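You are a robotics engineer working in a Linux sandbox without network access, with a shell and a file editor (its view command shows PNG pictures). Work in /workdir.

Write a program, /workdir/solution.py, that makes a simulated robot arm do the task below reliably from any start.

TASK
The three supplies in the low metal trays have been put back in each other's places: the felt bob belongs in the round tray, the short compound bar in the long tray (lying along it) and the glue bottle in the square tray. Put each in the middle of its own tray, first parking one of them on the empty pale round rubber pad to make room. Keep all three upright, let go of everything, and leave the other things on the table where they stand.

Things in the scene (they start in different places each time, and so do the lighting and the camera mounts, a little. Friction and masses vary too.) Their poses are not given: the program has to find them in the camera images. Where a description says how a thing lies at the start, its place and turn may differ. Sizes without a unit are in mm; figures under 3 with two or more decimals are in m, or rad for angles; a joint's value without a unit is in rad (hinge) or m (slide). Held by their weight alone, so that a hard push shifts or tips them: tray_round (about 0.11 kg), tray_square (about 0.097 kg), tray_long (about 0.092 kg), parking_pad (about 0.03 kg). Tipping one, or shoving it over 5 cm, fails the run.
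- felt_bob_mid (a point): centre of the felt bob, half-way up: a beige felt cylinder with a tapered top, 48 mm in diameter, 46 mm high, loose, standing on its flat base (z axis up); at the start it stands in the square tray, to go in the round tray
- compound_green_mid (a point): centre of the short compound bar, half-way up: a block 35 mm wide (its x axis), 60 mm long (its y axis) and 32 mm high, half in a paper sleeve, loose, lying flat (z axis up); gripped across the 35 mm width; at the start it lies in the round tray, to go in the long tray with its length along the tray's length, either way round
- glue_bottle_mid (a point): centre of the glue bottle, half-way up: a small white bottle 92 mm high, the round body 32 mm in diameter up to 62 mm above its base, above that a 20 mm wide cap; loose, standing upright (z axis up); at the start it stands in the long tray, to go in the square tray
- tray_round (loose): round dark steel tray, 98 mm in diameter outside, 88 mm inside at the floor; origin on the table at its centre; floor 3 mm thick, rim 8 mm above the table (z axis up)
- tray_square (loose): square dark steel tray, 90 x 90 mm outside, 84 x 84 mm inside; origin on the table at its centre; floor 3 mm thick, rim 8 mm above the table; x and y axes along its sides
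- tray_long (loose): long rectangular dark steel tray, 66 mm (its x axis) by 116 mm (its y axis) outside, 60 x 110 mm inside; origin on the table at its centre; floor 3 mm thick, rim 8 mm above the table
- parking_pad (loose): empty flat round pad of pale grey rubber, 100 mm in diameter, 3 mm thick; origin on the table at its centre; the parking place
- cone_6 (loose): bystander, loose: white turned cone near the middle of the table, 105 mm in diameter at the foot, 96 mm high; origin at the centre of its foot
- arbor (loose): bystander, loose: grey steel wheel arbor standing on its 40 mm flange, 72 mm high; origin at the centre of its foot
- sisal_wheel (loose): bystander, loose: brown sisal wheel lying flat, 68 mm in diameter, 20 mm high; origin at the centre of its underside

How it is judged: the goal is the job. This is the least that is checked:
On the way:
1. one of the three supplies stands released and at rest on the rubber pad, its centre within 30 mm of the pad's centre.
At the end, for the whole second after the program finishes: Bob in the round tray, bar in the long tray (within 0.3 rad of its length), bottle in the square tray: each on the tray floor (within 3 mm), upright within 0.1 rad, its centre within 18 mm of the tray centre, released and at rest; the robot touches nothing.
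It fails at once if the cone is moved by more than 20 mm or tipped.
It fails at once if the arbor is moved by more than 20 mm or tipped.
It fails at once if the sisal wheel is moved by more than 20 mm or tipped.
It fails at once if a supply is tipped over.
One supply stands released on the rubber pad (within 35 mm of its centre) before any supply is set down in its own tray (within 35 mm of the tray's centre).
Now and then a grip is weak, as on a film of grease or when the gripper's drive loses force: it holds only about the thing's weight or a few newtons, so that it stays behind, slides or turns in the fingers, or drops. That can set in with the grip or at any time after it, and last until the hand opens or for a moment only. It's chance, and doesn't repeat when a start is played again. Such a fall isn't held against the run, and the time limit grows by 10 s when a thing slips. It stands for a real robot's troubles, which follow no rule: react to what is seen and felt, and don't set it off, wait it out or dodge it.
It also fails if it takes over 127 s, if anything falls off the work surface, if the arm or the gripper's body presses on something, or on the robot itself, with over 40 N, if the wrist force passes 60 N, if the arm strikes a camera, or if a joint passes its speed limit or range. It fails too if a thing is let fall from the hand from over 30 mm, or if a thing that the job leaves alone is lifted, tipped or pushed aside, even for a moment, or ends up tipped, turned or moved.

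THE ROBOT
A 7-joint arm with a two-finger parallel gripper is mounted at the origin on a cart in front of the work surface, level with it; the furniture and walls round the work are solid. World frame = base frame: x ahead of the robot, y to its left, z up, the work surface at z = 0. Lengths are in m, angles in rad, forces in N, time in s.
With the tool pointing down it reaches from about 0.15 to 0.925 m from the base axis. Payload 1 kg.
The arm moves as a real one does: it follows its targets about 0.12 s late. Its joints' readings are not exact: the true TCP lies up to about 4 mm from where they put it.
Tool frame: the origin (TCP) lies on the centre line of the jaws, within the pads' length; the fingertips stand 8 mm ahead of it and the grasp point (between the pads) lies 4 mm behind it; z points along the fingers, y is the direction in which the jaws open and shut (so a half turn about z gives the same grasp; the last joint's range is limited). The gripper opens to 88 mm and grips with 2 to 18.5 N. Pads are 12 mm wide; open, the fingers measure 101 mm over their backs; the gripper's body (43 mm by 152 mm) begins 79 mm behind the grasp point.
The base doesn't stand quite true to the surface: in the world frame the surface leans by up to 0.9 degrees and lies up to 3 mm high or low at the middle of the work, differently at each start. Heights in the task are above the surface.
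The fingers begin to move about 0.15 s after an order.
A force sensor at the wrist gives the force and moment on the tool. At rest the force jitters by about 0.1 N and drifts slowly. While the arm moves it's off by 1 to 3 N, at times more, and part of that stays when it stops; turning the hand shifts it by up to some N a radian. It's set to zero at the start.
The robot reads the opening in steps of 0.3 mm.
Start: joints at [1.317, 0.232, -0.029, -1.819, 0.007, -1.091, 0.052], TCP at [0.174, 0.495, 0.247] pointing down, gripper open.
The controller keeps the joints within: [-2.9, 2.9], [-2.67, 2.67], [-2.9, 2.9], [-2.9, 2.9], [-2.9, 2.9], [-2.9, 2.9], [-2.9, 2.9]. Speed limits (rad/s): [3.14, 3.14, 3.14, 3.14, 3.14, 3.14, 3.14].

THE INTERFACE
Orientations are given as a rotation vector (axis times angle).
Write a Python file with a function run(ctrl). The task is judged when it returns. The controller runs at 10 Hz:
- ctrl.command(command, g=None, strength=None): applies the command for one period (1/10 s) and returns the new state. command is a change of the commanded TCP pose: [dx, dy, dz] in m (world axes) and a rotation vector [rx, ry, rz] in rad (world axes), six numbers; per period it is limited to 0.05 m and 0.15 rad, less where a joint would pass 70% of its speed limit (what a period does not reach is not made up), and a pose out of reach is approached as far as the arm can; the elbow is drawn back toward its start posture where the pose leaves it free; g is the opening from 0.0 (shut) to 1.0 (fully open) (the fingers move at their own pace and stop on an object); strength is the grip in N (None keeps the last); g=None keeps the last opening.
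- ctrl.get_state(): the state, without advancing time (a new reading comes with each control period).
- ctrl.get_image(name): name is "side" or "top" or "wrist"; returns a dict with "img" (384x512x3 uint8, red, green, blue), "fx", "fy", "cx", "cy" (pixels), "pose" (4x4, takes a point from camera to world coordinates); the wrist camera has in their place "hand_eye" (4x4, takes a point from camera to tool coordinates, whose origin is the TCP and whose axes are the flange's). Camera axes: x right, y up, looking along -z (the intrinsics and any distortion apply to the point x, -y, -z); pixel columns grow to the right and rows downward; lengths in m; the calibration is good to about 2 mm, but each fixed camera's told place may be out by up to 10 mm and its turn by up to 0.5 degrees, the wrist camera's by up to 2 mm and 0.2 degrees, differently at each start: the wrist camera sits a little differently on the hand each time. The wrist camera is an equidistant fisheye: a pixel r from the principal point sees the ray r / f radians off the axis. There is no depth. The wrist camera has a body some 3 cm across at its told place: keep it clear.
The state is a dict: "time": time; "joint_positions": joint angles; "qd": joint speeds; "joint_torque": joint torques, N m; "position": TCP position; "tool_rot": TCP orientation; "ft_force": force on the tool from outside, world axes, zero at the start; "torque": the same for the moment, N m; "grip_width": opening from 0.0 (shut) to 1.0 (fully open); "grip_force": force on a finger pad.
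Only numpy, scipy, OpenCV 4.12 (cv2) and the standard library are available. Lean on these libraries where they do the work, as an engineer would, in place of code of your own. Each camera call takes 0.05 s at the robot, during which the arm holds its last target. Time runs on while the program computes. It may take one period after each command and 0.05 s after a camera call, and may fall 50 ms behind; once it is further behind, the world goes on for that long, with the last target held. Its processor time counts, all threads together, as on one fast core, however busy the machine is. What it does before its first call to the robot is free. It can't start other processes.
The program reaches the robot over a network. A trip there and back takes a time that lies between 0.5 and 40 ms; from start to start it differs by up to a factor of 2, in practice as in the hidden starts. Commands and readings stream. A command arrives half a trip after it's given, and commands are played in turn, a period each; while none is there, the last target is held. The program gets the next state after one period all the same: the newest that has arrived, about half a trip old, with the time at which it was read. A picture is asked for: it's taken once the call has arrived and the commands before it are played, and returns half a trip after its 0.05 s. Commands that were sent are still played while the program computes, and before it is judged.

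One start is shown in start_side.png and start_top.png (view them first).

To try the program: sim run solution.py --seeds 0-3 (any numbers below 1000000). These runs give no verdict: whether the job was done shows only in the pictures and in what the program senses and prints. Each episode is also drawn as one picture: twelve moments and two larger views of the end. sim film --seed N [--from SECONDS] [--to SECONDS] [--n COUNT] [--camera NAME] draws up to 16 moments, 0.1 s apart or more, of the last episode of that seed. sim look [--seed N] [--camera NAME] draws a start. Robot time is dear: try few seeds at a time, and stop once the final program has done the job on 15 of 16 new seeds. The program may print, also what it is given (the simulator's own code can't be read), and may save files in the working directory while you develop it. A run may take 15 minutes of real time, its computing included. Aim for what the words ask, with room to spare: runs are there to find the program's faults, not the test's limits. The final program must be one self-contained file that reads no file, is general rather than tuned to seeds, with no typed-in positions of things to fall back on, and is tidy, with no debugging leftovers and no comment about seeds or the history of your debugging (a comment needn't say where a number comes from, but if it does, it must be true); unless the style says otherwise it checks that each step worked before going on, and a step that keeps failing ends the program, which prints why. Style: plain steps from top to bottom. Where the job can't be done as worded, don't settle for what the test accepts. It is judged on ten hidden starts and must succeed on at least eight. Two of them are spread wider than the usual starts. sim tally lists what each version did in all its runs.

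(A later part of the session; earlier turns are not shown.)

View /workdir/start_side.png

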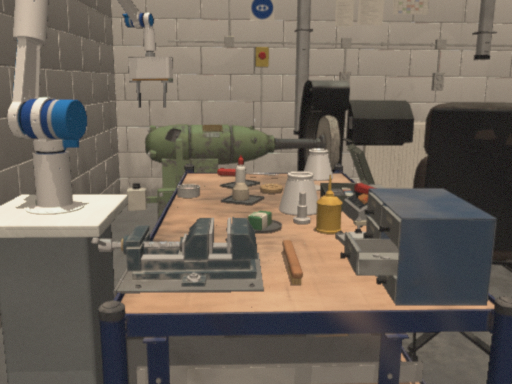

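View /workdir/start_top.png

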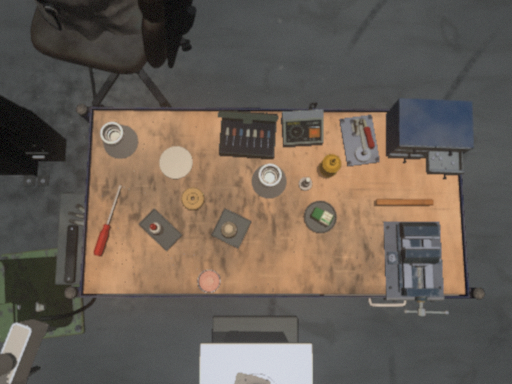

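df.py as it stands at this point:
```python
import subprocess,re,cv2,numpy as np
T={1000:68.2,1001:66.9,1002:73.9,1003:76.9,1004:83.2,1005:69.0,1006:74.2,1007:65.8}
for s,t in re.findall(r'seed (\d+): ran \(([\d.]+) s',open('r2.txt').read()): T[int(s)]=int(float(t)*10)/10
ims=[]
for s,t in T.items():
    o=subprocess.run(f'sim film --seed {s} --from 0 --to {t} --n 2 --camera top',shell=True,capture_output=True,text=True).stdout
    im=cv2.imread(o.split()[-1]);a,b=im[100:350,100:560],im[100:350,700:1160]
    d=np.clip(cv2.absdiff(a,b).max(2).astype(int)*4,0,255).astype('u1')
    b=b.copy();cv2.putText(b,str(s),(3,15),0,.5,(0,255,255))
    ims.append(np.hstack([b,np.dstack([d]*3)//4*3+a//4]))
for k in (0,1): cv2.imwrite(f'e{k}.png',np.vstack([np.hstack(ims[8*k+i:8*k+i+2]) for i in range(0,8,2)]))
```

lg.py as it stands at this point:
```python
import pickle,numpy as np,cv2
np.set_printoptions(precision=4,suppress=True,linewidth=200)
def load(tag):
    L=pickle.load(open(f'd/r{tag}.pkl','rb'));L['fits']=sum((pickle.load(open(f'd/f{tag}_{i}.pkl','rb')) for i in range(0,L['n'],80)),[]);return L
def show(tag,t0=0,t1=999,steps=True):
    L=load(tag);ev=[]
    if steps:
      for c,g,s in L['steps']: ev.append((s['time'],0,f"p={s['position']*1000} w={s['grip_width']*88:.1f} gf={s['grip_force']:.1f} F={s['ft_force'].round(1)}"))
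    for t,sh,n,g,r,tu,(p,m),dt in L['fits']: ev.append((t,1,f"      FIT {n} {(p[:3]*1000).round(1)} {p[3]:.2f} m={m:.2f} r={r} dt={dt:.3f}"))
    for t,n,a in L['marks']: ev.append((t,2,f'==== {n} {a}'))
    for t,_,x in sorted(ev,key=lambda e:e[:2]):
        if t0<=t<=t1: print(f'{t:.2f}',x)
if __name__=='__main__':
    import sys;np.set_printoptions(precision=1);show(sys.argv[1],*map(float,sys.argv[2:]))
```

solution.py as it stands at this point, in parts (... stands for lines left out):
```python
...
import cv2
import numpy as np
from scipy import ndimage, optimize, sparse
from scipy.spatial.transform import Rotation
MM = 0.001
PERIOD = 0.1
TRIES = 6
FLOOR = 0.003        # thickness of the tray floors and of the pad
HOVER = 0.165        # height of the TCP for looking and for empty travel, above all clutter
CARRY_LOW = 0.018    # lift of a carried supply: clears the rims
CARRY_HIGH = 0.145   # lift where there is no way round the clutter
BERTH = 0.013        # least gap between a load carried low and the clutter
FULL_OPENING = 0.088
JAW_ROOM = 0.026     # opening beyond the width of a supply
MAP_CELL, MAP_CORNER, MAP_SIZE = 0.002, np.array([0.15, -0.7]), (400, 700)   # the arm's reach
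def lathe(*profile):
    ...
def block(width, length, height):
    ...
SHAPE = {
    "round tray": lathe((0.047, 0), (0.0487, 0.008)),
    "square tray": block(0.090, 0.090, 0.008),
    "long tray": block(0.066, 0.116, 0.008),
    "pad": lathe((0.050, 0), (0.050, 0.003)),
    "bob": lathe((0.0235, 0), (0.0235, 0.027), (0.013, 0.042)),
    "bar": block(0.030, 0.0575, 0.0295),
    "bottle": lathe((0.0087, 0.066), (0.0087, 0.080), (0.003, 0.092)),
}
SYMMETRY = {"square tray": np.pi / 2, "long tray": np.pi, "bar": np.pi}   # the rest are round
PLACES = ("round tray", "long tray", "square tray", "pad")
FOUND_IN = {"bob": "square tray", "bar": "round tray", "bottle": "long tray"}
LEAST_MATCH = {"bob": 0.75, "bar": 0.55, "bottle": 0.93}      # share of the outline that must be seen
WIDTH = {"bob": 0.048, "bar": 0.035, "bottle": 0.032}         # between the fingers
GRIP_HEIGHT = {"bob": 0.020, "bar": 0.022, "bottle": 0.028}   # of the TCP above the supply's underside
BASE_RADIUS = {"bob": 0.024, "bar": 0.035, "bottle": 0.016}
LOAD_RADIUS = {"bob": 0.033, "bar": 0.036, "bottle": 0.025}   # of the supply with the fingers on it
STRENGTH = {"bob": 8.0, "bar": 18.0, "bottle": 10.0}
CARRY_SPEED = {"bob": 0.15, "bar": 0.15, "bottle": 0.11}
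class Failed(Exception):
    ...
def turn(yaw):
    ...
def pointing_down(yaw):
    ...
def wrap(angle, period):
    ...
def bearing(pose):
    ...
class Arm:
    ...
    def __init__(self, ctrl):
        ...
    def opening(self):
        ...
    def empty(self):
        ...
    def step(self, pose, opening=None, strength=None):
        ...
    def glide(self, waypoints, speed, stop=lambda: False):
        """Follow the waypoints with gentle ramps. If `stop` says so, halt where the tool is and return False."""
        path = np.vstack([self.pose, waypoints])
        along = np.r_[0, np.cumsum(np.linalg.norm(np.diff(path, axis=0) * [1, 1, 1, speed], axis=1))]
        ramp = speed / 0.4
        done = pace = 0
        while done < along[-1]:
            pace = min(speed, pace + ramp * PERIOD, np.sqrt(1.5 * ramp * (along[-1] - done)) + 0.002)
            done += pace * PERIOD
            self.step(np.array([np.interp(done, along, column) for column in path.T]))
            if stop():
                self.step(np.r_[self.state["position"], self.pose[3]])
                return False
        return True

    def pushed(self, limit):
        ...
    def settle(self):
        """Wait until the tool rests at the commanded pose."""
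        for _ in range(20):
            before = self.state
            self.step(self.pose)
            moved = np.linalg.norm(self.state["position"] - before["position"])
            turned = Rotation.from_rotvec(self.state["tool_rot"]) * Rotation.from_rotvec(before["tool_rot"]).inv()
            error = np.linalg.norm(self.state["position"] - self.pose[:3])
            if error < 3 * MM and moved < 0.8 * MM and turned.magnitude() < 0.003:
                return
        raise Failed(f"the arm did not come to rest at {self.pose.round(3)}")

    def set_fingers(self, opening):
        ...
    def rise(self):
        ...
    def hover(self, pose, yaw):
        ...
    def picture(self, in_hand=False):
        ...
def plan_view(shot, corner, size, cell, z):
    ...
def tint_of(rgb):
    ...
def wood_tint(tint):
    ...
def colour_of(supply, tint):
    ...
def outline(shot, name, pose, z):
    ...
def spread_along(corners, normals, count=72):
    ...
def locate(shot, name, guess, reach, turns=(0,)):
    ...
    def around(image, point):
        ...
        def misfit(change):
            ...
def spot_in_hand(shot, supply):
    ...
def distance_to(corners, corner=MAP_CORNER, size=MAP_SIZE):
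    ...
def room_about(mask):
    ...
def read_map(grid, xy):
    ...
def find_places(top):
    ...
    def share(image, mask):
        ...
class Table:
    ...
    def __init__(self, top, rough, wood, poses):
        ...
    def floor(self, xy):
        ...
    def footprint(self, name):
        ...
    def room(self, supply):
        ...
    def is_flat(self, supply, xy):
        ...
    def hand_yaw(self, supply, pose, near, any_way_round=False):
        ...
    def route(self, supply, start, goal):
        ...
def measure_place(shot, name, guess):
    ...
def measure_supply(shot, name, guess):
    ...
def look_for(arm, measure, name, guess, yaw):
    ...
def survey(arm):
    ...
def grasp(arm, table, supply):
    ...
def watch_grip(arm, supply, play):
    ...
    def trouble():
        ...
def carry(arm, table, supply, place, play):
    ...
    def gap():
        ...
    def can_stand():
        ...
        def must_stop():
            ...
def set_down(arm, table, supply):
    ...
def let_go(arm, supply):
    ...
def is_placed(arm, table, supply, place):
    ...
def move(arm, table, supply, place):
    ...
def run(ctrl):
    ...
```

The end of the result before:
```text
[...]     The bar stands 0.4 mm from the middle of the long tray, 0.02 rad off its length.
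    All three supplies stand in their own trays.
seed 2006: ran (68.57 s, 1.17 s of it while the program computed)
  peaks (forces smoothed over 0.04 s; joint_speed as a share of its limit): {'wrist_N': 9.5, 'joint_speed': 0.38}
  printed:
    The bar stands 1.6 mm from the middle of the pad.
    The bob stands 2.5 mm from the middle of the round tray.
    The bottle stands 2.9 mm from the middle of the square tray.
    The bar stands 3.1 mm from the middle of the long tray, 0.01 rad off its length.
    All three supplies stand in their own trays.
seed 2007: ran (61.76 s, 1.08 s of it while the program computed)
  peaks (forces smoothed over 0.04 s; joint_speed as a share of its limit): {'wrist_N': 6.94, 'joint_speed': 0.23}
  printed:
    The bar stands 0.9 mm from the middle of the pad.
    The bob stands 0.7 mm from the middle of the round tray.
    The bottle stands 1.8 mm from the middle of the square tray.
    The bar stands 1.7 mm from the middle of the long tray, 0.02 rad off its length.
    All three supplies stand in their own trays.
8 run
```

```bash
cd /workdir; sim run solution.py --seeds 2008-2015 | tee -a r4.txt | grep -v drawn
sed -i 's/^T=.*/T={}/; s/r2.txt/r4.txt/' df.py; python3 df.py; md5sum solution.py; sim tally
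```

View /workdir/e0.png

View /workdir/e1.png

```text
seed 2008: ran (63.68 s, 1.14 s of it while the program computed)
  peaks (forces smoothed over 0.04 s; joint_speed as a share of its limit): {'wrist_N': 11.4, 'joint_speed': 0.42}
  printed:
    The bar stands 0.7 mm from the middle of the pad.
    The bob stands 1.3 mm from the middle of the round tray.
    The bottle stands 0.6 mm from the middle of the square tray.
    The bar stands 1.7 mm from the middle of the long tray, 0.01 rad off its length.
    All three supplies stand in their own trays.
seed 2009: ran (67.16 s, 1.12 s of it while the program computed)
  peaks (forces smoothed over 0.04 s; joint_speed as a share of its limit): {'wrist_N': 13.97, 'joint_speed': 0.29}
  printed:
    The bar stands 1.1 mm from the middle of the pad.
    The bob stands 2.8 mm from the middle of the round tray.
    The bottle stands 1.6 mm from the middle of the square tray.
    The bar stands 1.8 mm from the middle of the long tray, 0.01 rad off its length.
    All three supplies stand in their own trays.
seed 2010: ran (64.93 s, 1.11 s of it while the program computed)
  peaks (forces smoothed over 0.04 s; joint_speed as a share of its limit): {'wrist_N': 7.52, 'joint_speed': 0.26}
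  printed:
    The bar stands 2.1 mm from the middle of the pad.
    The bob stands 2.4 mm from the middle of the round tray.
    The bottle stands 1.4 mm from the middle of the square tray.
    The bar stands 2.9 mm from the middle of the long tray, 0.01 rad off its length.
    All three supplies stand in their own trays.
seed 2011: ran (70.3 s, 1.19 s of it while the program computed)
  peaks (forces smoothed over 0.04 s; joint_speed as a share of its limit): {'wrist_N': 10.52, 'joint_speed': 0.34}
  printed:
    The bar stands 2.1 mm from the middle of the pad.
    The bob stands 0.5 mm from the middle of the round tray.
    The bottle stands 0.7 mm from the middle of the square tray.
    The bar stands 2.3 mm from the middle of the long tray, 0.03 rad off its length.
    All three supplies stand in their own trays.
seed 2012: ran (62.68 s, 1.11 s of it while the program computed)
  peaks (forces smoothed over 0.04 s; joint_speed as a share of its limit): {'wrist_N': 14.37, 'joint_speed': 0.37}
  printed:
    The bar stands 1.2 mm from the middle of the pad.
    The bob stands 1.4 mm from the middle of the round tray.
    The bottle stands 1.4 mm from the middle of the square tray.
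    The bar stands 1.9 mm from the middle of the long tray, 0.02 rad off its length.
    All three supplies stand in their own trays.
seed 2013: ran (72.88 s, 1.12 s of it while the program computed)
  peaks (forces smoothed over 0.04 s; joint_speed as a share of its limit): {'wrist_N': 10.99, 'joint_speed': 0.23}
  printed:
    The bar stands 1.9 mm from the middle of the pad.
    The bob stands 2.2 mm from the middle of the round tray.
    The bottle stands 1.7 mm from the middle of the square tray.
    The bar stands 1.8 mm from the middle of the long tray, 0.01 rad off its length.
    All three supplies stand in their own trays.
seed 2014: ran (18.61 s, 0.94 s of it while the program computed)
  peaks (forces smoothed over 0.04 s; joint_speed as a share of its limit): {'wrist_N': 6.52, 'joint_speed': 0.25}
  printed:
    The bar slipped as it was lifted, at 15.3 s.
    Stopped: the arm did not come to rest at [0.665 0.241 0.032 1.337].
seed 2015: ran (70.92 s, 0.93 s of it while the program computed)
  peaks (forces smoothed over 0.04 s; joint_speed as a share of its limit): {'wrist_N': 7.12, 'joint_speed': 0.36}
  printed:
    The bar stands 2.5 mm from the middle of the pad.
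    The bob slipped as it was lifted, at 26.8 s.
    The bob stands 265.4 mm from the middle of the round tray.
    The bob stands 2.7 mm from the middle of the round tray.
    The bottle stands 3.7 mm from the middle of the square tray.
    The bar stands 2.8 mm from the middle of the long tray, 0.08 rad off its length.
    All three supplies stand in their own trays.
8 run
417b3b979931bc0ca1c7890129b2d694  solution.py
version 1, probe.py: 1 runs, on seeds 0; peak wrist force 0 N, highest fall 0 mm, largest shift of a thing to be left alone 0 mm
version 2, probe.py: 1 runs, on seeds 0; peak wrist force 1 N, highest fall 0 mm, largest shift of a thing to be left alone 0 mm
version 3, dev.py: 1 runs, on seeds 0; peak wrist force 0 N, highest fall 0 mm, largest shift of a thing to be left alone 0 mm
version 4, dev.py: 1 runs, on seeds 0; peak wrist force 18 N, highest fall 0 mm, largest shift of a thing to be left alone 0 mm
version 5, dev.py: 3 runs, on seeds 1-3; peak wrist force 17 N, highest fall 0 mm, largest shift of a thing to be left alone 0 mm
version 6, dev.py: 4 runs, on seeds 10,20,23,43; peak wrist force 10 N, highest fall 0 mm, largest shift of a thing to be left alone 0 mm
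version 7, dev.py: 2 runs, on seeds 50-51; peak wrist force 13 N, highest fall 13 mm, largest shift of a thing to be left alone 0 mm
version 8, dev.py: 2 runs, on seeds 52-53; peak wrist force 14 N, highest fall 11 mm, largest shift of a thing to be left alone 0 mm
version 9, solution.py: 16 runs, on seeds 1000-1015; peak wrist force 17 N, highest fall 0 mm, largest shift of a thing to be left alone 0 mm
version 10, dev.py: 1 runs, on seeds 1015; peak wrist force 12 N, highest fall 0 mm, largest shift of a thing to be left alone 0 mm
version 11, solution.py as it stands: 17 runs, on seeds 1015,2000-2015; peak wrist force 15 N, highest fall 0 mm, largest shift of a thing to be left alone 0 mm
```

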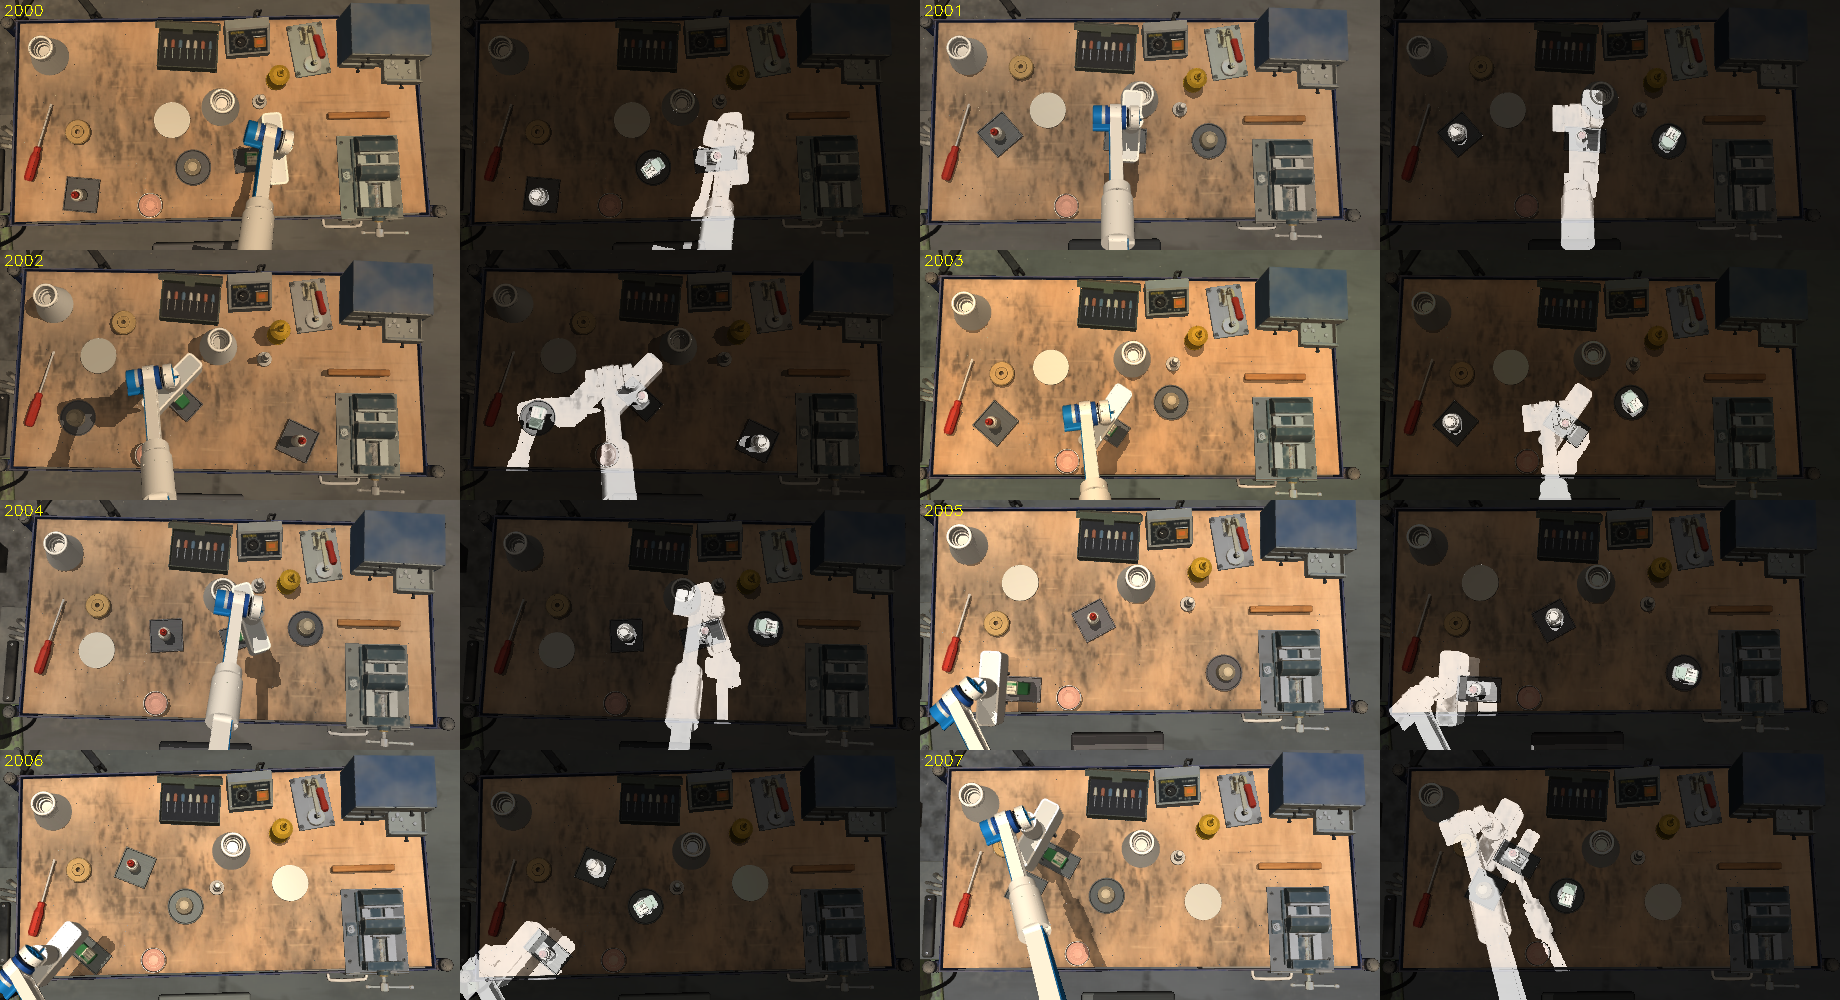

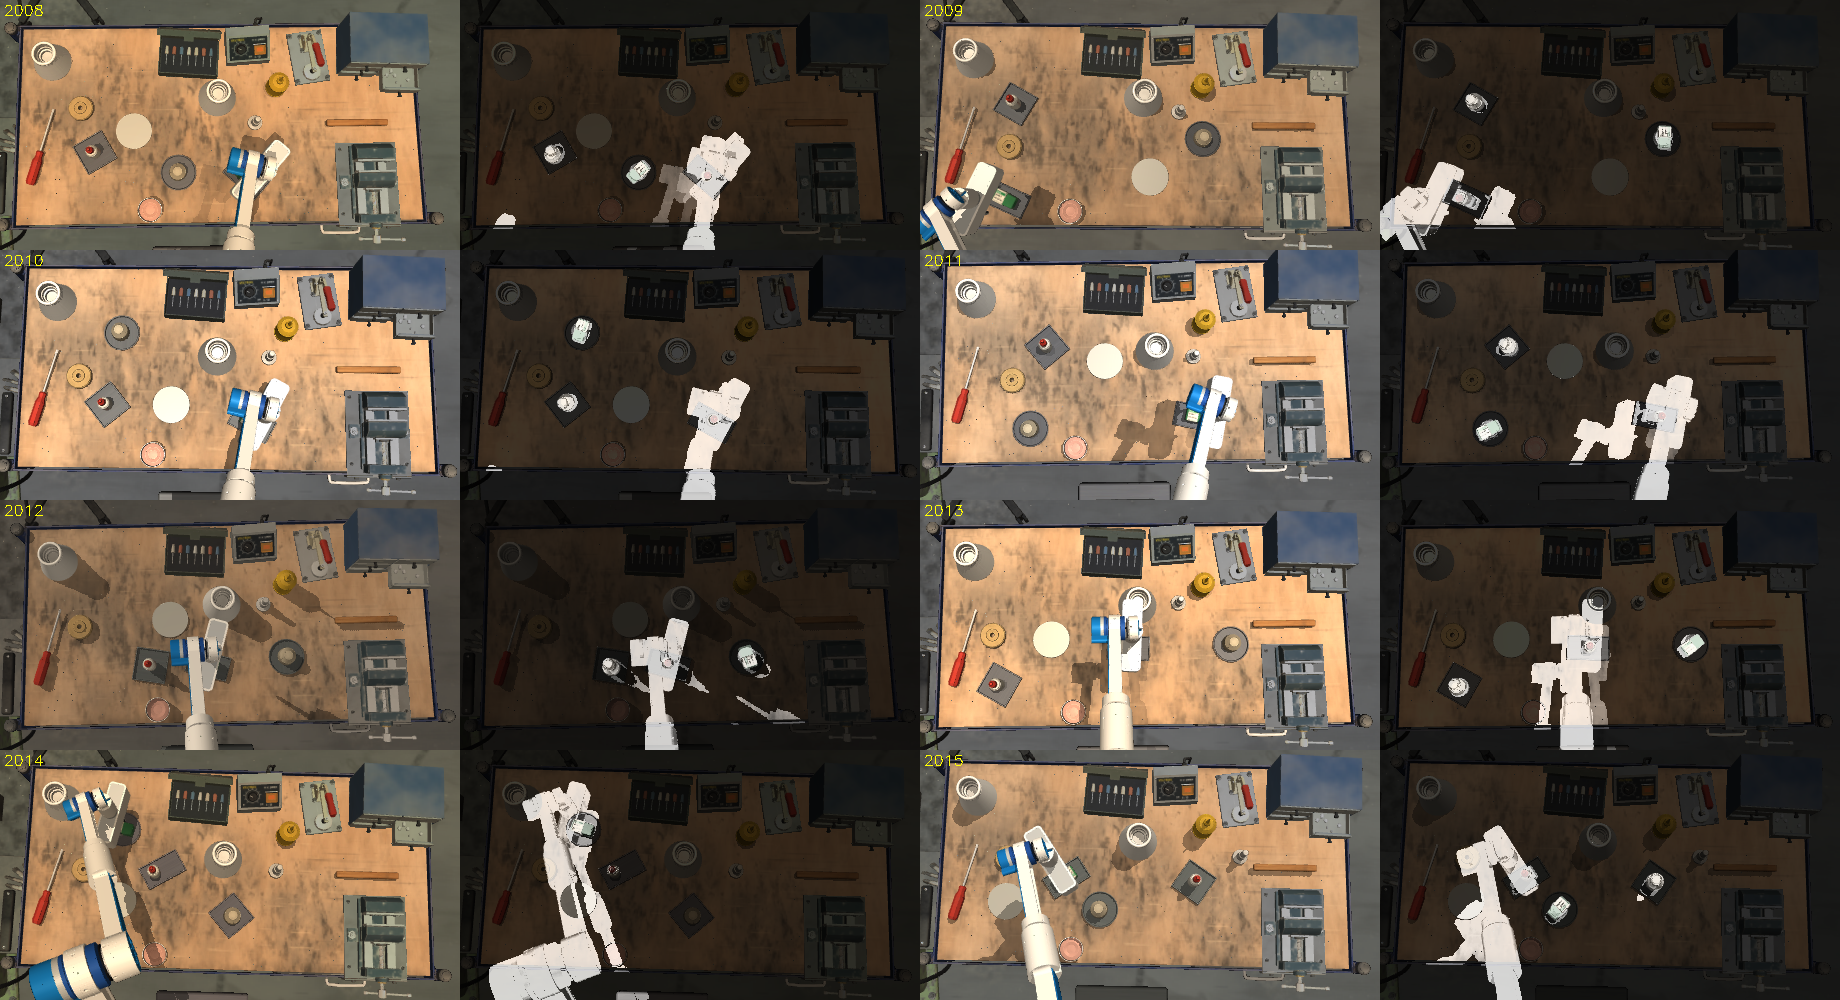

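```bash
cd /workdir; sim film --seed 2014 --from 14.6 --to 17.6 --n 16 --camera wrist; cp $(ls -t pics/part* | head -1) m.png; python3 - <<'E'
from lg import *
import glob
# commanded-versus-measured offset and jitter at rest in all recorded runs
for tag in sorted(x[3:9] for x in glob.glob('d/r*.pkl')):
    L=pickle.load(open(f'd/r{tag}.pkl','rb'));S=L['steps']
    C=np.cumsum([c[:3] for c,_,_ in S],0);P=np.array([s['position'] for _,_,s in S]);C+=P[0]
    z=np.array([np.abs(c).max()<1e-9 for c,_,_ in S]);rest=np.convolve(z,np.ones(3))[:len(z)]==3
    e=(P-C)[rest]*1000;n=np.linalg.norm(e,axis=1);i=n.argmax();print(tag,'mean',e.mean(0).round(1),'max',n.max().round(1),e[i].round(1),P[rest][i].round(2))
E
```

View /workdir/m.png

```text
picture: /workdir/pics/part_50_2014.png
120282 mean [-0.4  0.  -0.2] max 1.4 [-0.8 -0.3 -1. ] [0.6  0.15 0.16]
135115 mean [-0.3 -0.1 -0.1] max 2.3 [ 2.  -0.6  1.1] [ 0.45 -0.16  0.04]
166217 mean [-0.3 -0.2  0.2] max 1.3 [-1.  -0.9  0.1] [0.41 0.28 0.03]
220153 mean [-0.3  0.3  0.2] max 1.2 [0.1 1.2 0.2] [0.6  0.22 0.17]
305620 mean [-0.3  0.4  0.1] max 1.4 [-0.3  1.3  0.4] [ 0.53 -0.07  0.04]
500905 mean [-0.3  0.   0.2] max 1.6 [0.3 0.3 1.5] [0.66 0.22 0.06]
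658457 mean [-0.2  0.4  0.1] max 1.2 [-0.2  1.1  0.1] [0.62 0.25 0.04]
695171 mean [-0.1  0.4  0.6] max 1.5 [-0.2  0.9  1.1] [ 0.57 -0.18  0.17]
705743 mean [-0.3 -0.1  0.2] max 1.5 [-0.  -1.3  0.9] [0.44 0.14 0.05]
729775 mean [-0.3 -0.1 -0.3] max 0.9 [-0.5 -0.5 -0.6] [0.45 0.27 0.16]
802702 mean [-0.3 -0.1 -0.4] max 1.3 [-0.5 -0.1 -1.2] [ 0.56 -0.09  0.02]
936470 mean [-0.2 -0.2  0.2] max 1.3 [-0.8 -1.   0.1] [0.33 0.33 0.03]
```

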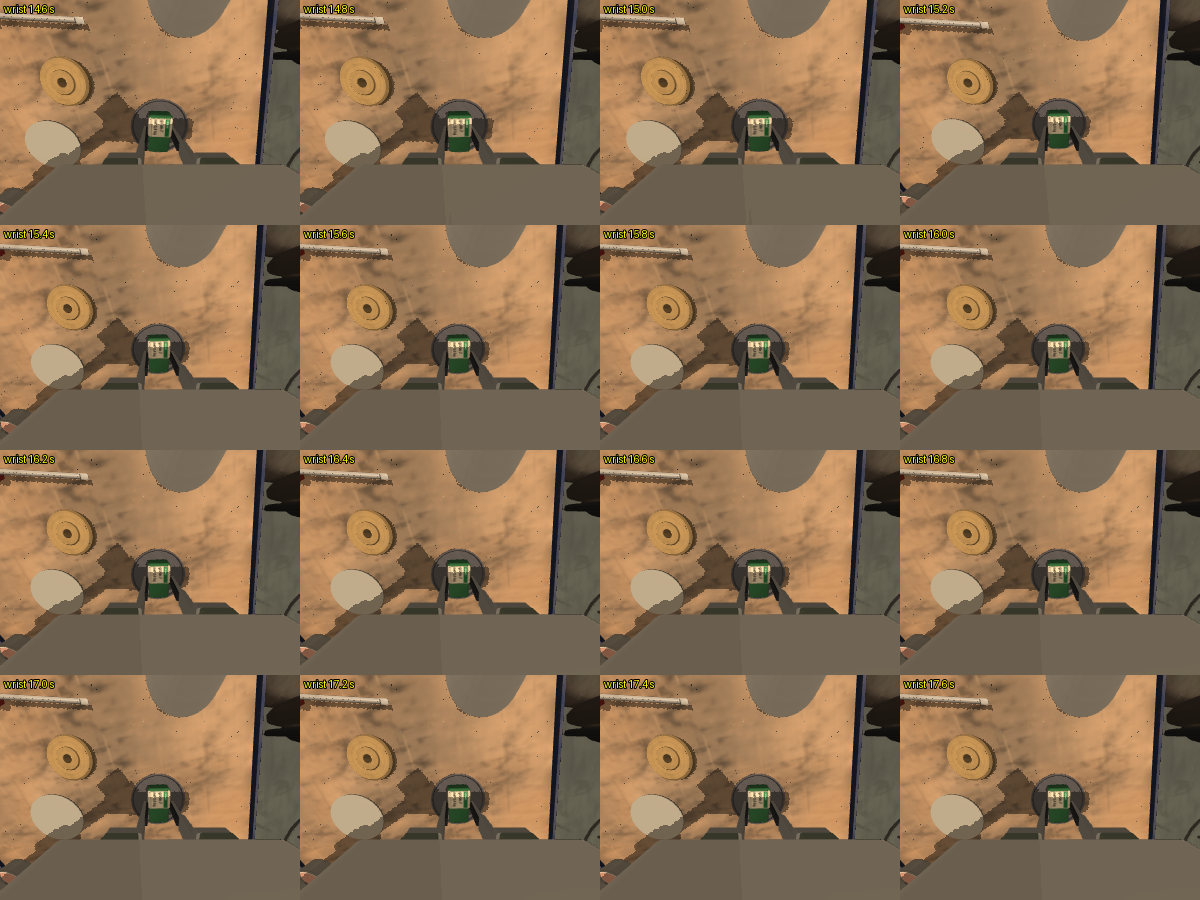

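```bash
cd /workdir; python3 - <<'E'
s=open('solution.py').read()
def rep(a,b):
    global s
    assert s.count(a)==1,a
    s=s.replace(a,b)
rep('''        """Follow the waypoints with gentle ramps. If `stop` says so, halt where the tool is and return False."""''','''        """Follow the waypoints with gentle ramps. If `stop` says so, halt and return False."""''')
rep('''                self.step(np.r_[self.state["position"], self.pose[3]])
                return False
        return True
''','''                self.halt()
                return False
        return True

    def halt(self):
        """Stay where the tool was last read, but never go down for that: it could press on something."""
        x, y, z = self.state["position"]
        self.step(np.array([x, y, max(z, self.pose[2]), self.pose[3]]))
''')
rep('''        """Wait until the tool rests at the commanded pose."""
        for _ in range(20):
''','''        """Wait until the tool rests at the commanded pose; ease off if it rests against something close by."""
        for waited in range(20):
''')
rep('''            if error < 3 * MM and moved < 0.8 * MM and turned.magnitude() < 0.003:
                return
''','''            still = moved < 0.8 * MM and turned.magnitude() < 0.003
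            if still and error < 3 * MM:
                return
            if still and error < 10 * MM and waited >= 6:
                self.halt()
                return
''')
open('solution.py','w').write(s)
E
cat solution.py wrap.txt > dev.py; cat >> dev.py <<'E'
_PLAN = {(('bar','pad'),1):(-1,3,1.5), (('bob','round tray'),1):(-1,3,4), (('bottle','square tray'),1):(-1,3,1.5), (('bar','long tray'),1):(0.09,1,1.5)}
E
sim run dev.py --seeds 2014 | tee r3.txt; python3 lg.py $(grep -o 'log [0-9]*' r3.txt | cut -c5-) 14.3 17.5 | grep -v FIT
```

```text
seed 2014: stopped at 14.59 s: the program stopped with an error, or used up its computing time (14.59 s, 0.93 s of it while the program computed)
  peaks (forces smoothed over 0.04 s; joint_speed as a share of its limit): {'wrist_N': 0.98, 'joint_speed': 0.25}
  printed:
    Traceback (most recent call last):
      File "/workdir/dev.py", line 634, in run
        try: _run(_R)
             ~~~~^^^^
      File "/workdir/dev.py", line 582, in run
        move(arm, table, "bar", "pad")
        ~~~~^^^^^^^^^^^^^^^^^^^^^^^^^^
      File "/workdir/dev.py", line 569, in move
        carry(arm, table, supply, place, play=3 * MM * 1.4 ** attempt)   # a poor view must not block the job
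        ~~~~~^^^^^^^^^^^^^^^^^^^^^^^^^^^^^^^^^^^^^^^^^^^^^^^^^^^^^^^^^
    TypeError: _mark.<locals>.g() got an unexpected keyword argument 'play'
    log 504399
seed 2014 drawn, picture: /workdir/pics/film_50_2014.png
1 run
14.39 p=[664.4 240.7  25.1] w=40.9 gf=0.0 F=[-0.1  0.3  0.2]
14.49 p=[664.7 240.7  25.2] w=34.3 gf=17.7 F=[-0.2  0.1  0.2]
14.59 p=[664.7 240.7  25.2] w=34.3 gf=17.7 F=[-0.4 -0.   0.1]
```

```bash
cd /workdir; sed -i 's/    def g(\*a):/    def g(*a, **k):/; s/return f(\*a)/return f(*a, **k)/' wrap.txt
cat solution.py wrap.txt > dev.py; cat >> dev.py <<'E'
_PLAN = {(('bar','pad'),1):(-1,3,1.5), (('bob','round tray'),1):(-1,3,4), (('bottle','square tray'),1):(-1,3,1.5), (('bar','long tray'),1):(0.09,1,1.5)}
E
sim run dev.py --seeds 2014 | tee r3.txt; python3 lg.py $(grep -o 'log [0-9]*' r3.txt | cut -c5-) 14.3 17.5 | grep -v FIT
```

```text
seed 2014: ran (90.42 s, 1.43 s of it while the program computed)
  peaks (forces smoothed over 0.04 s; joint_speed as a share of its limit): {'wrist_N': 13.91, 'joint_speed': 0.25}
  printed:
    inject (('bar', 'pad'), 1) 14.7
    The bar slipped as it was lifted, at 15.3 s.
    The bar stands 194.8 mm from the middle of the pad.
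    The bar stands 0.7 mm from the middle of the pad.
    inject (('bob', 'round tray'), 1) 34.1
    The bob slipped as it was lifted, at 34.8 s.
    The bob stands 385.8 mm from the middle of the round tray.
    The bob stands 1.1 mm from the middle of the round tray.
    inject (('bottle', 'square tray'), 1) 54.8
    The bottle slipped as it was lifted, at 55.4 s.
    The bottle stands 240.4 mm from the middle of the square tray.
    The bottle stands 0.2 mm from the middle of the square tray.
    inject (('bar', 'long tray'), 1) 76.7
    The bar slipped on the way, at 77.1 s.
    The bar stands 85.0 mm from the middle of the long tray, 0.33 rad off its length.
    The bar stands 2.1 mm from the middle of the long tray, 0.01 rad off its length.
    All three supplies stand in their own trays.
    log 504399
seed 2014 drawn, picture: /workdir/pics/film_51_2014.png
1 run
14.30 p=[664.7 240.7  25.4] w=60.9 gf=0.0 F=[0.  0.1 0.3]
14.40 p=[664.5 240.7  25.2] w=56.9 gf=0.0 F=[-0.   0.3  0.2]
14.50 p=[664.3 240.6  25.1] w=40.9 gf=0.0 F=[0.1 0.3 0.2]
14.60 p=[664.6 240.7  25.2] w=34.3 gf=17.7 F=[-0.2 -0.1  0.2]
14.70 p=[664.6 240.7  25.2] w=34.3 gf=17.7 F=[-0.4 -0.   0.2]
14.70 ==== carry ['bar', 'pad']
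14.85 p=[664.7 240.8  25.2] w=34.3 gf=17.7 F=[ 0.1  0.1 -1.8]
15.01 p=[664.8 240.9  26.9] w=35.6 gf=0.0 F=[ 0.2  0.2 -0.3]
15.16 p=[664.9 241.   32.7] w=35.6 gf=0.0 F=[-0.3  0.  -0.2]
15.31 p=[665.2 241.1  38.9] w=35.9 gf=0.2 F=[-0.4  0.3 -0.2]
15.31 ==== set_down ['bar']
15.41 p=[665.2 241.1  39.5] w=33.6 gf=17.9 F=[ 0.3  0.5 -1.3]
15.51 p=[665.1 241.   39.5] w=33.3 gf=17.9 F=[-0.1  0.4 -1.5]
15.61 p=[665.  240.9  39.5] w=33.3 gf=17.9 F=[ 0.1  0.3 -1.8]
15.71 p=[664.9 240.8  39.5] w=33.3 gf=17.9 F=[-0.1  0.3 -0.9]
15.81 p=[665.2 240.9  39.4] w=33.3 gf=17.9 F=[-0.8 -0.   2.4]
15.91 p=[665.8 241.   39.4] w=33.3 gf=17.9 F=[-0.9 -0.   2.5]
15.91 ==== let_go ['bar']
16.01 p=[665.9 241.   39.5] w=33.3 gf=17.9 F=[0.1 0.2 0.1]
16.11 p=[665.6 240.9  39.4] w=37.6 gf=0.0 F=[-0.1  0.3  0. ]
16.21 p=[665.4 240.9  39.3] w=53.5 gf=0.0 F=[ 0.   0.3 -0.2]
16.31 p=[665.4 240.8  39.3] w=60.2 gf=0.0 F=[0.  0.3 0.2]
16.41 p=[665.3 240.8  39.4] w=60.9 gf=0.0 F=[0.2 0.4 0.3]
16.51 p=[665.3 240.9  39.4] w=60.9 gf=0.0 F=[ 0.3  0.3 -0. ]
16.51 ==== is_placed ['bar', 'pad']
16.61 p=[665.1 240.7  39.6] w=60.9 gf=0.0 F=[0.  0.1 0.2]
16.71 p=[664.4 240.5  42.5] w=60.9 gf=0.0 F=[-0.4  0.5  0.6]
16.81 p=[664.6 240.6  52.3] w=60.9 gf=0.0 F=[ 0.1  0.7 -0.1]
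16.91 p=[665.  240.7  67.6] w=60.9 gf=0.0 F=[-0.4  0.6  0.4]
17.01 p=[665.5 240.8  87. ] w=60.9 gf=0.0 F=[-0.7  0.3 -0.3]
17.11 p=[665.8 240.7 107.3] w=60.9 gf=0.0 F=[ 0.3  0.5 -0.1]
17.21 p=[665.9 240.6 127. ] w=60.9 gf=0.0 F=[-0.3  1.   0.4]
17.31 p=[666.1 240.6 144.1] w=60.9 gf=0.0 F=[ 1.2 -0.6  0.6]
17.41 p=[666.  240.5 156.5] w=60.9 gf=0.0 F=[ 0.5 -0.4  0.6]
```

```bash
cd /workdir; md5sum solution.py; sim run solution.py --seeds 3000-3007 | tee r4.txt | grep -v drawn
```

```text
29d9f3f2e131a6b0d1a0a5623caa1a3f  solution.py
seed 3000: ran (62.42 s, 1.14 s of it while the program computed)
  peaks (forces smoothed over 0.04 s; joint_speed as a share of its limit): {'wrist_N': 10.95, 'joint_speed': 0.33}
  printed:
    The bar stands 0.8 mm from the middle of the pad.
    The bob stands 1.2 mm from the middle of the round tray.
    The bottle stands 0.3 mm from the middle of the square tray.
    The bar stands 0.5 mm from the middle of the long tray, 0.02 rad off its length.
    All three supplies stand in their own trays.
seed 3001: ran (70.98 s, 1.18 s of it while the program computed)
  peaks (forces smoothed over 0.04 s; joint_speed as a share of its limit): {'wrist_N': 7.69, 'joint_speed': 0.17}
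  printed:
    The bar stands 1.3 mm from the middle of the pad.
    The bob stands 1.7 mm from the middle of the round tray.
    The bottle stands 0.6 mm from the middle of the square tray.
    The bar stands 1.0 mm from the middle of the long tray, 0.00 rad off its length.
    All three supplies stand in their own trays.
seed 3002: ran (66.82 s, 1.12 s of it while the program computed)
  peaks (forces smoothed over 0.04 s; joint_speed as a share of its limit): {'wrist_N': 8.62, 'joint_speed': 0.33}
  printed:
    The bar stands 0.2 mm from the middle of the pad.
    The bob stands 0.1 mm from the middle of the round tray.
    The bottle stands 1.0 mm from the middle of the square tray.
    The bar stands 2.1 mm from the middle of the long tray, 0.02 rad off its length.
    All three supplies stand in their own trays.
seed 3003: ran (72.77 s, 1.18 s of it while the program computed)
  peaks (forces smoothed over 0.04 s; joint_speed as a share of its limit): {'wrist_N': 8.19, 'joint_speed': 0.22}
  printed:
    The bar stands 0.4 mm from the middle of the pad.
    The bob stands 1.6 mm from the middle of the round tray.
    The bottle stands 3.7 mm from the middle of the square tray.
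    The bar stands 3.0 mm from the middle of the long tray, 0.01 rad off its length.
    All three supplies stand in their own trays.
seed 3004: ran (67.26 s, 1.06 s of it while the program computed)
  peaks (forces smoothed over 0.04 s; joint_speed as a share of its limit): {'wrist_N': 8.62, 'joint_speed': 0.39}
  printed:
    The bar stands 1.4 mm from the middle of the pad.
    The bob stands 1.5 mm from the middle of the round tray.
    The bottle stands 1.6 mm from the middle of the square tray.
    The bar stands 1.4 mm from the middle of the long tray, 0.10 rad off its length.
    All three supplies stand in their own trays.
seed 3005: ran (72.82 s, 1.1 s of it while the program computed)
  peaks (forces smoothed over 0.04 s; joint_speed as a share of its limit): {'wrist_N': 9.91, 'joint_speed': 0.39}
  printed:
    The bar stands 1.2 mm from the middle of the pad.
    The bob stands 1.0 mm from the middle of the round tray.
    The bottle stands 1.4 mm from the middle of the square tray.
    The bar stands 0.1 mm from the middle of the long tray, 0.00 rad off its length.
    All three supplies stand in their own trays.
seed 3006: ran (73.63 s, 1.04 s of it while the program computed)
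  peaks (forces smoothed over 0.04 s; joint_speed as a share of its limit): {'wrist_N': 9.8, 'joint_speed': 0.3}
  printed:
    The bar stands 1.0 mm from the middle of the pad.
    The bob stands 1.3 mm from the middle of the round tray.
    The bottle stands 1.7 mm from the middle of the square tray.
    The bar stands 1.9 mm from the middle of the long tray, 0.00 rad off its length.
    All three supplies stand in their own trays.
seed 3007: ran (69.39 s, 1.06 s of it while the program computed)
  peaks (forces smoothed over 0.04 s; joint_speed as a share of its limit): {'wrist_N': 7.57, 'joint_speed': 0.3}
  printed:
    The bar stands 1.5 mm from the middle of the pad.
    The bob stands 1.6 mm from the middle of the round tray.
    The bottle stands 1.0 mm from the middle of the square tray.
    The bar stands 1.5 mm from the middle of the long tray, 0.01 rad off its length.
    All three supplies stand in their own trays.
8 run
```

```bash
cd /workdir; sim run solution.py --seeds 3008-3015 | tee -a r4.txt | grep -v drawn; python3 df.py; md5sum solution.py; sim tally | tail -4; grep -nE "seed|open\(|pickle|debug" solution.py; awk 'length>120' solution.py; wc -l solution.py
```

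View /workdir/e0.png

View /workdir/e1.png

```text
seed 3008: ran (67.61 s, 1.09 s of it while the program computed)
  peaks (forces smoothed over 0.04 s; joint_speed as a share of its limit): {'wrist_N': 11.74, 'joint_speed': 0.29}
  printed:
    The bar stands 1.1 mm from the middle of the pad.
    The bob stands 1.4 mm from the middle of the round tray.
    The bottle stands 0.6 mm from the middle of the square tray.
    The bar stands 0.7 mm from the middle of the long tray, 0.03 rad off its length.
    All three supplies stand in their own trays.
seed 3009: ran (71.83 s, 1.1 s of it while the program computed)
  peaks (forces smoothed over 0.04 s; joint_speed as a share of its limit): {'wrist_N': 10.32, 'joint_speed': 0.4}
  printed:
    The bar stands 3.0 mm from the middle of the pad.
    The bob stands 1.4 mm from the middle of the round tray.
    The bottle stands 3.5 mm from the middle of the square tray.
    The bar slipped as it was lifted, at 53.3 s.
    The bar stands 430.3 mm from the middle of the long tray, 0.18 rad off its length.
    The bar stands 2.6 mm from the middle of the long tray, 0.02 rad off its length.
    All three supplies stand in their own trays.
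seed 3010: ran (63.78 s, 1.04 s of it while the program computed)
  peaks (forces smoothed over 0.04 s; joint_speed as a share of its limit): {'wrist_N': 8.26, 'joint_speed': 0.35}
  printed:
    The bar stands 1.9 mm from the middle of the pad.
    The bob stands 2.1 mm from the middle of the round tray.
    The bottle stands 3.3 mm from the middle of the square tray.
    The bar stands 1.9 mm from the middle of the long tray, 0.01 rad off its length.
    All three supplies stand in their own trays.
seed 3011: ran (64.32 s, 1.12 s of it while the program computed)
  peaks (forces smoothed over 0.04 s; joint_speed as a share of its limit): {'wrist_N': 7.35, 'joint_speed': 0.21}
  printed:
    The bar stands 3.5 mm from the middle of the pad.
    The bob stands 3.6 mm from the middle of the round tray.
    The bottle stands 2.8 mm from the middle of the square tray.
    The bar stands 2.6 mm from the middle of the long tray, 0.02 rad off its length.
    All three supplies stand in their own trays.
seed 3012: ran (73.88 s, 1.14 s of it while the program computed)
  peaks (forces smoothed over 0.04 s; joint_speed as a share of its limit): {'wrist_N': 11.76, 'joint_speed': 0.3}
  printed:
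    The bar stands 2.9 mm from the middle of the pad.
    The bob stands 2.8 mm from the middle of the round tray.
    The bottle slipped on the way, at 45.3 s.
    The bottle stands 198.7 mm from the middle of the square tray.
    The bottle stands 1.5 mm from the middle of the square tray.
    The bar stands 2.7 mm from the middle of the long tray, 0.01 rad off its length.
    All three supplies stand in their own trays.
seed 3013: ran (80.79 s, 1.27 s of it while the program computed)
  peaks (forces smoothed over 0.04 s; joint_speed as a share of its limit): {'wrist_N': 8.47, 'joint_speed': 0.37}
  printed:
    The bar slipped as it was lifted, at 12.5 s.
    The bar stands 618.8 mm from the middle of the pad.
    The bar stands 2.1 mm from the middle of the pad.
    The bob slipped as it was lifted, at 36.2 s.
    The bob stands 412.1 mm from the middle of the round tray.
    The bob stands 1.8 mm from the middle of the round tray.
    The bottle stands 1.4 mm from the middle of the square tray.
    The bar stands 3.7 mm from the middle of the long tray, 0.03 rad off its length.
    All three supplies stand in their own trays.
seed 3014: ran (68.23 s, 1.1 s of it while the program computed)
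  peaks (forces smoothed over 0.04 s; joint_speed as a share of its limit): {'wrist_N': 10.82, 'joint_speed': 0.16}
  printed:
    The bar stands 2.1 mm from the middle of the pad.
    The bob slipped as it was lifted, at 25.3 s.
    The bob stands 194.0 mm from the middle of the round tray.
    The bob stands 2.5 mm from the middle of the round tray.
    The bottle stands 2.6 mm from the middle of the square tray.
    The bar stands 2.5 mm from the middle of the long tray, 0.01 rad off its length.
    All three supplies stand in their own trays.
seed 3015: ran (62.27 s, 1.11 s of it while the program computed)
  peaks (forces smoothed over 0.04 s; joint_speed as a share of its limit): {'wrist_N': 6.9, 'joint_speed': 0.37}
  printed:
    The bar stands 1.0 mm from the middle of the pad.
    The bob stands 0.9 mm from the middle of the round tray.
    The bottle stands 0.6 mm from the middle of the square tray.
    The bar stands 1.4 mm from the middle of the long tray, 0.00 rad off its length.
    All three supplies stand in their own trays.
8 run
29d9f3f2e131a6b0d1a0a5623caa1a3f  solution.py
version 11, solution.py: 17 runs, on seeds 1015,2000-2015; peak wrist force 15 N, highest fall 0 mm, largest shift of a thing to be left alone 0 mm
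version 12, dev.py: 1 runs, on seeds 2014; peak wrist force 1 N, highest fall 0 mm, largest shift of a thing to be left alone 0 mm
version 13, dev.py: 1 runs, on seeds 2014; peak wrist force 14 N, highest fall 6 mm, largest shift of a thing to be left alone 0 mm
version 14, solution.py as it stands: 16 runs, on seeds 3000-3015; peak wrist force 12 N, highest fall 0 mm, largest shift of a thing to be left alone 0 mm
588 solution.py
```

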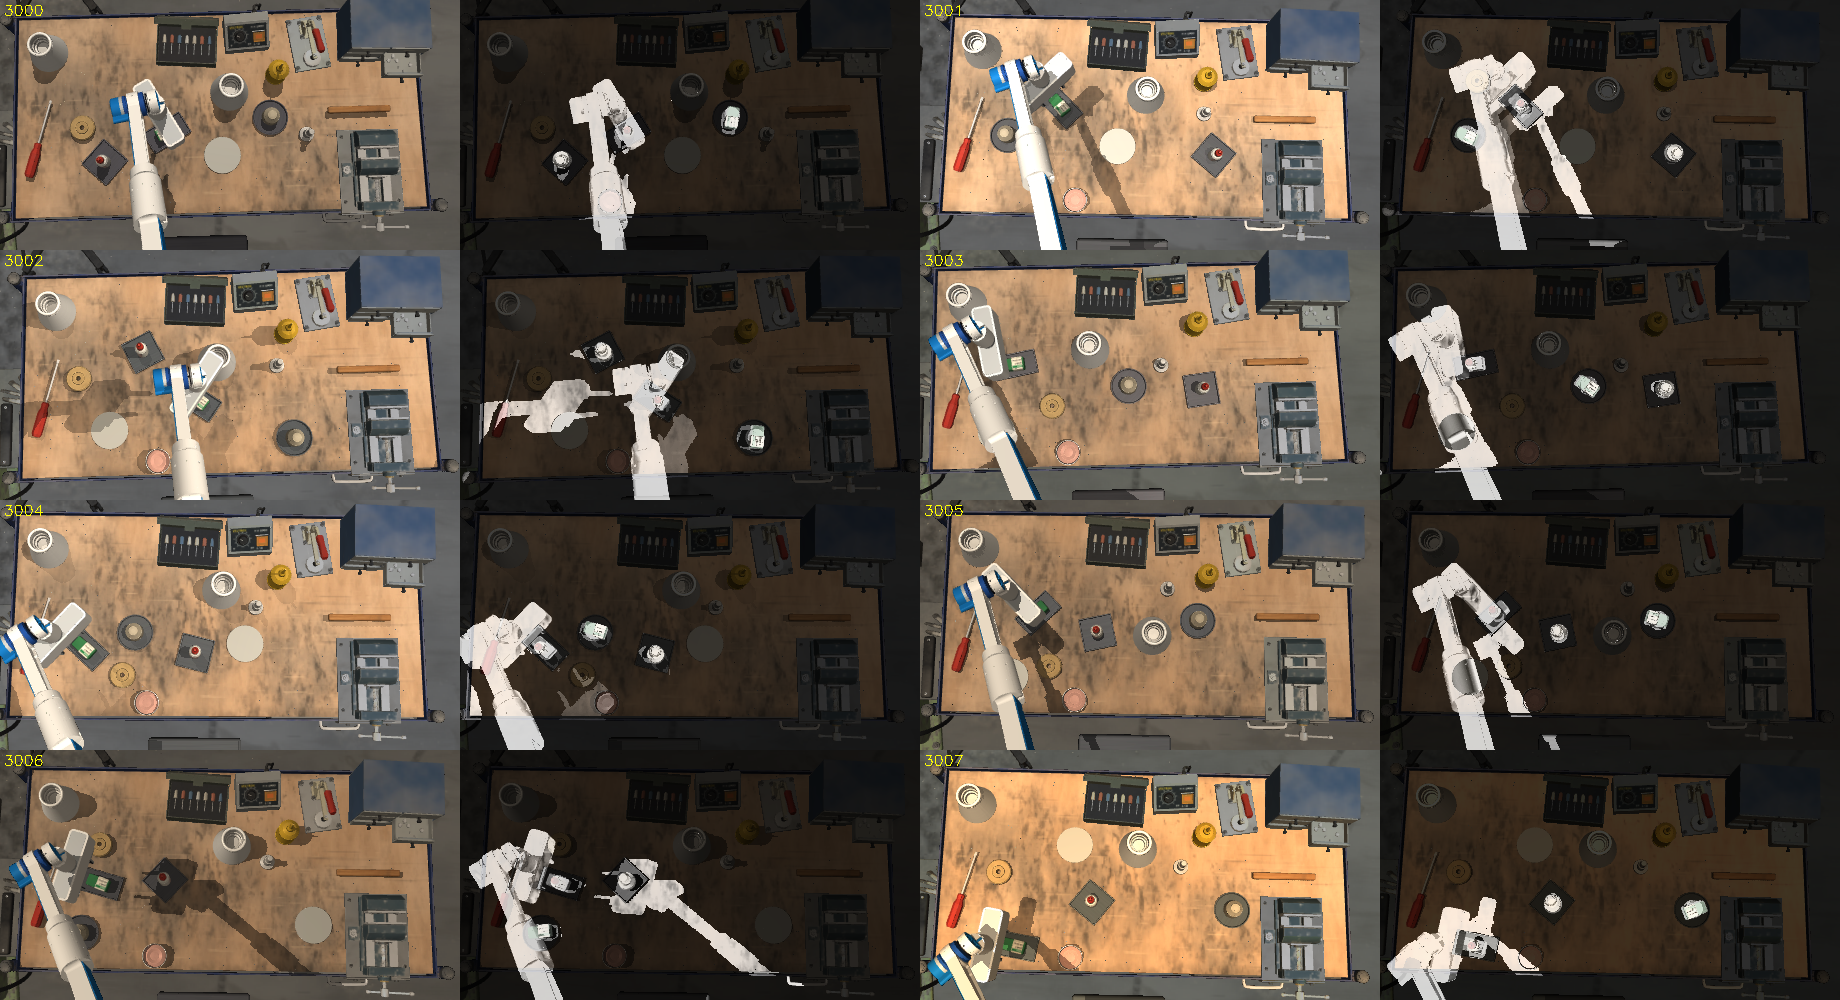

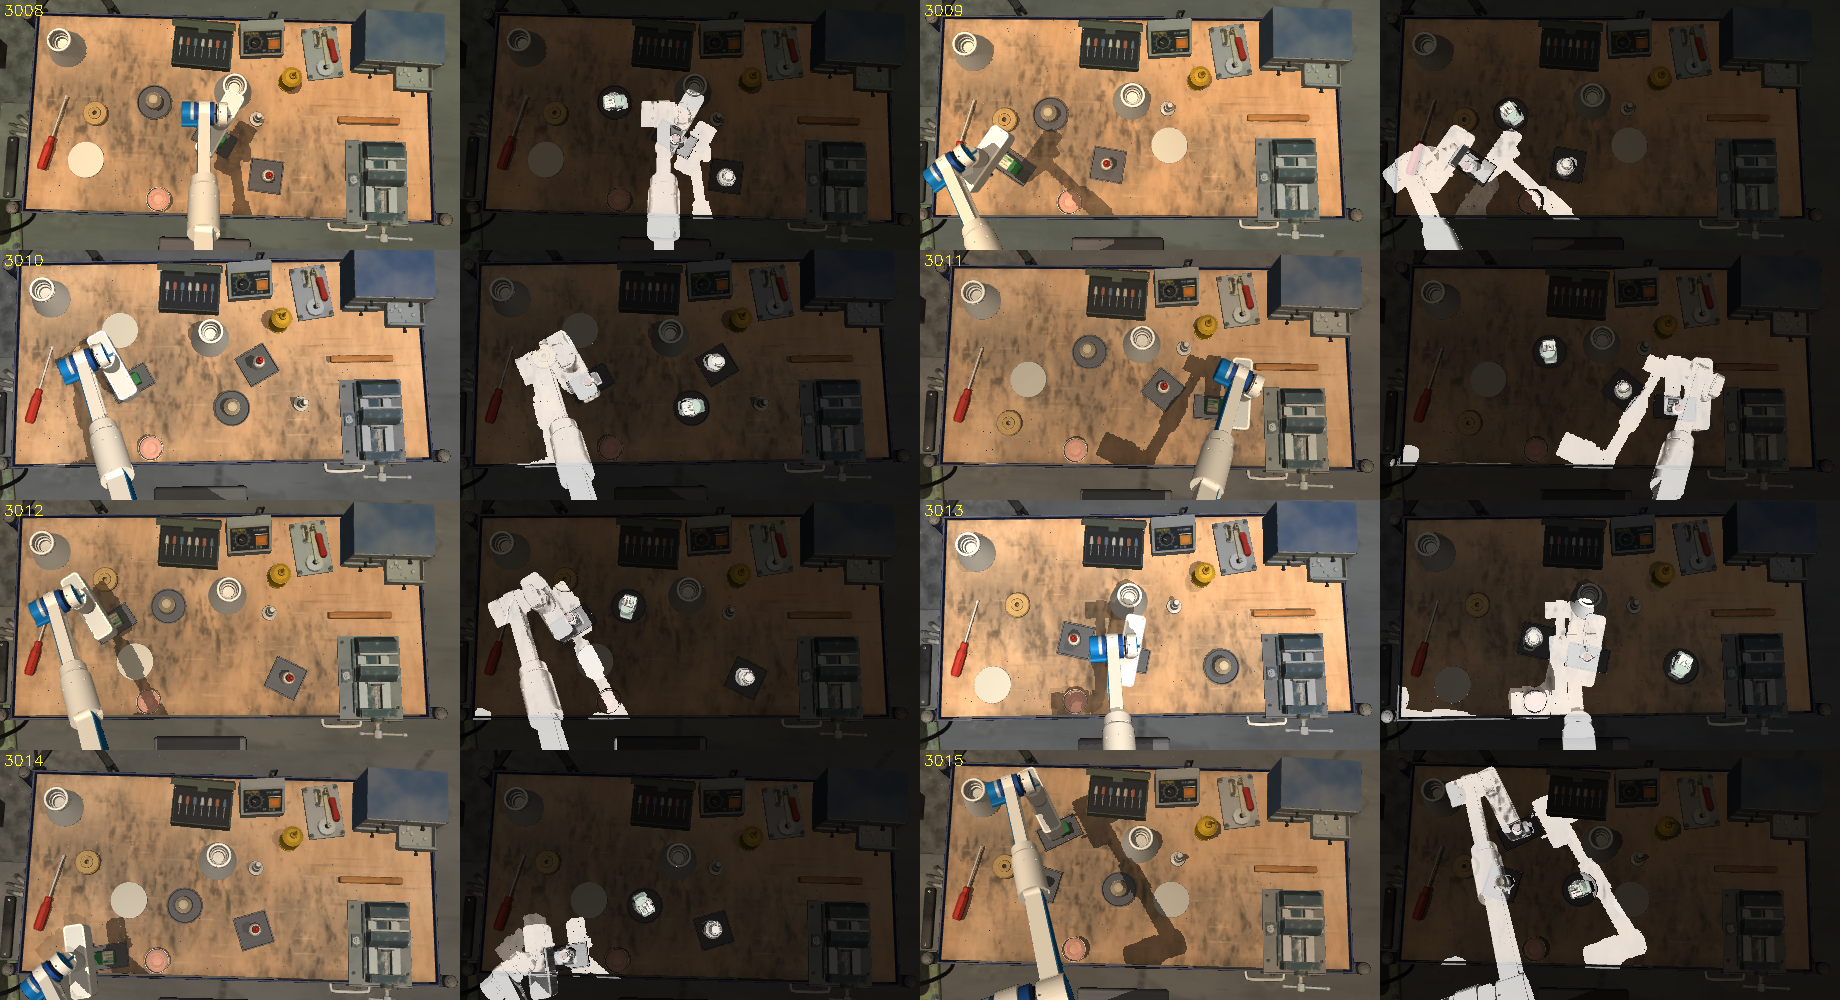

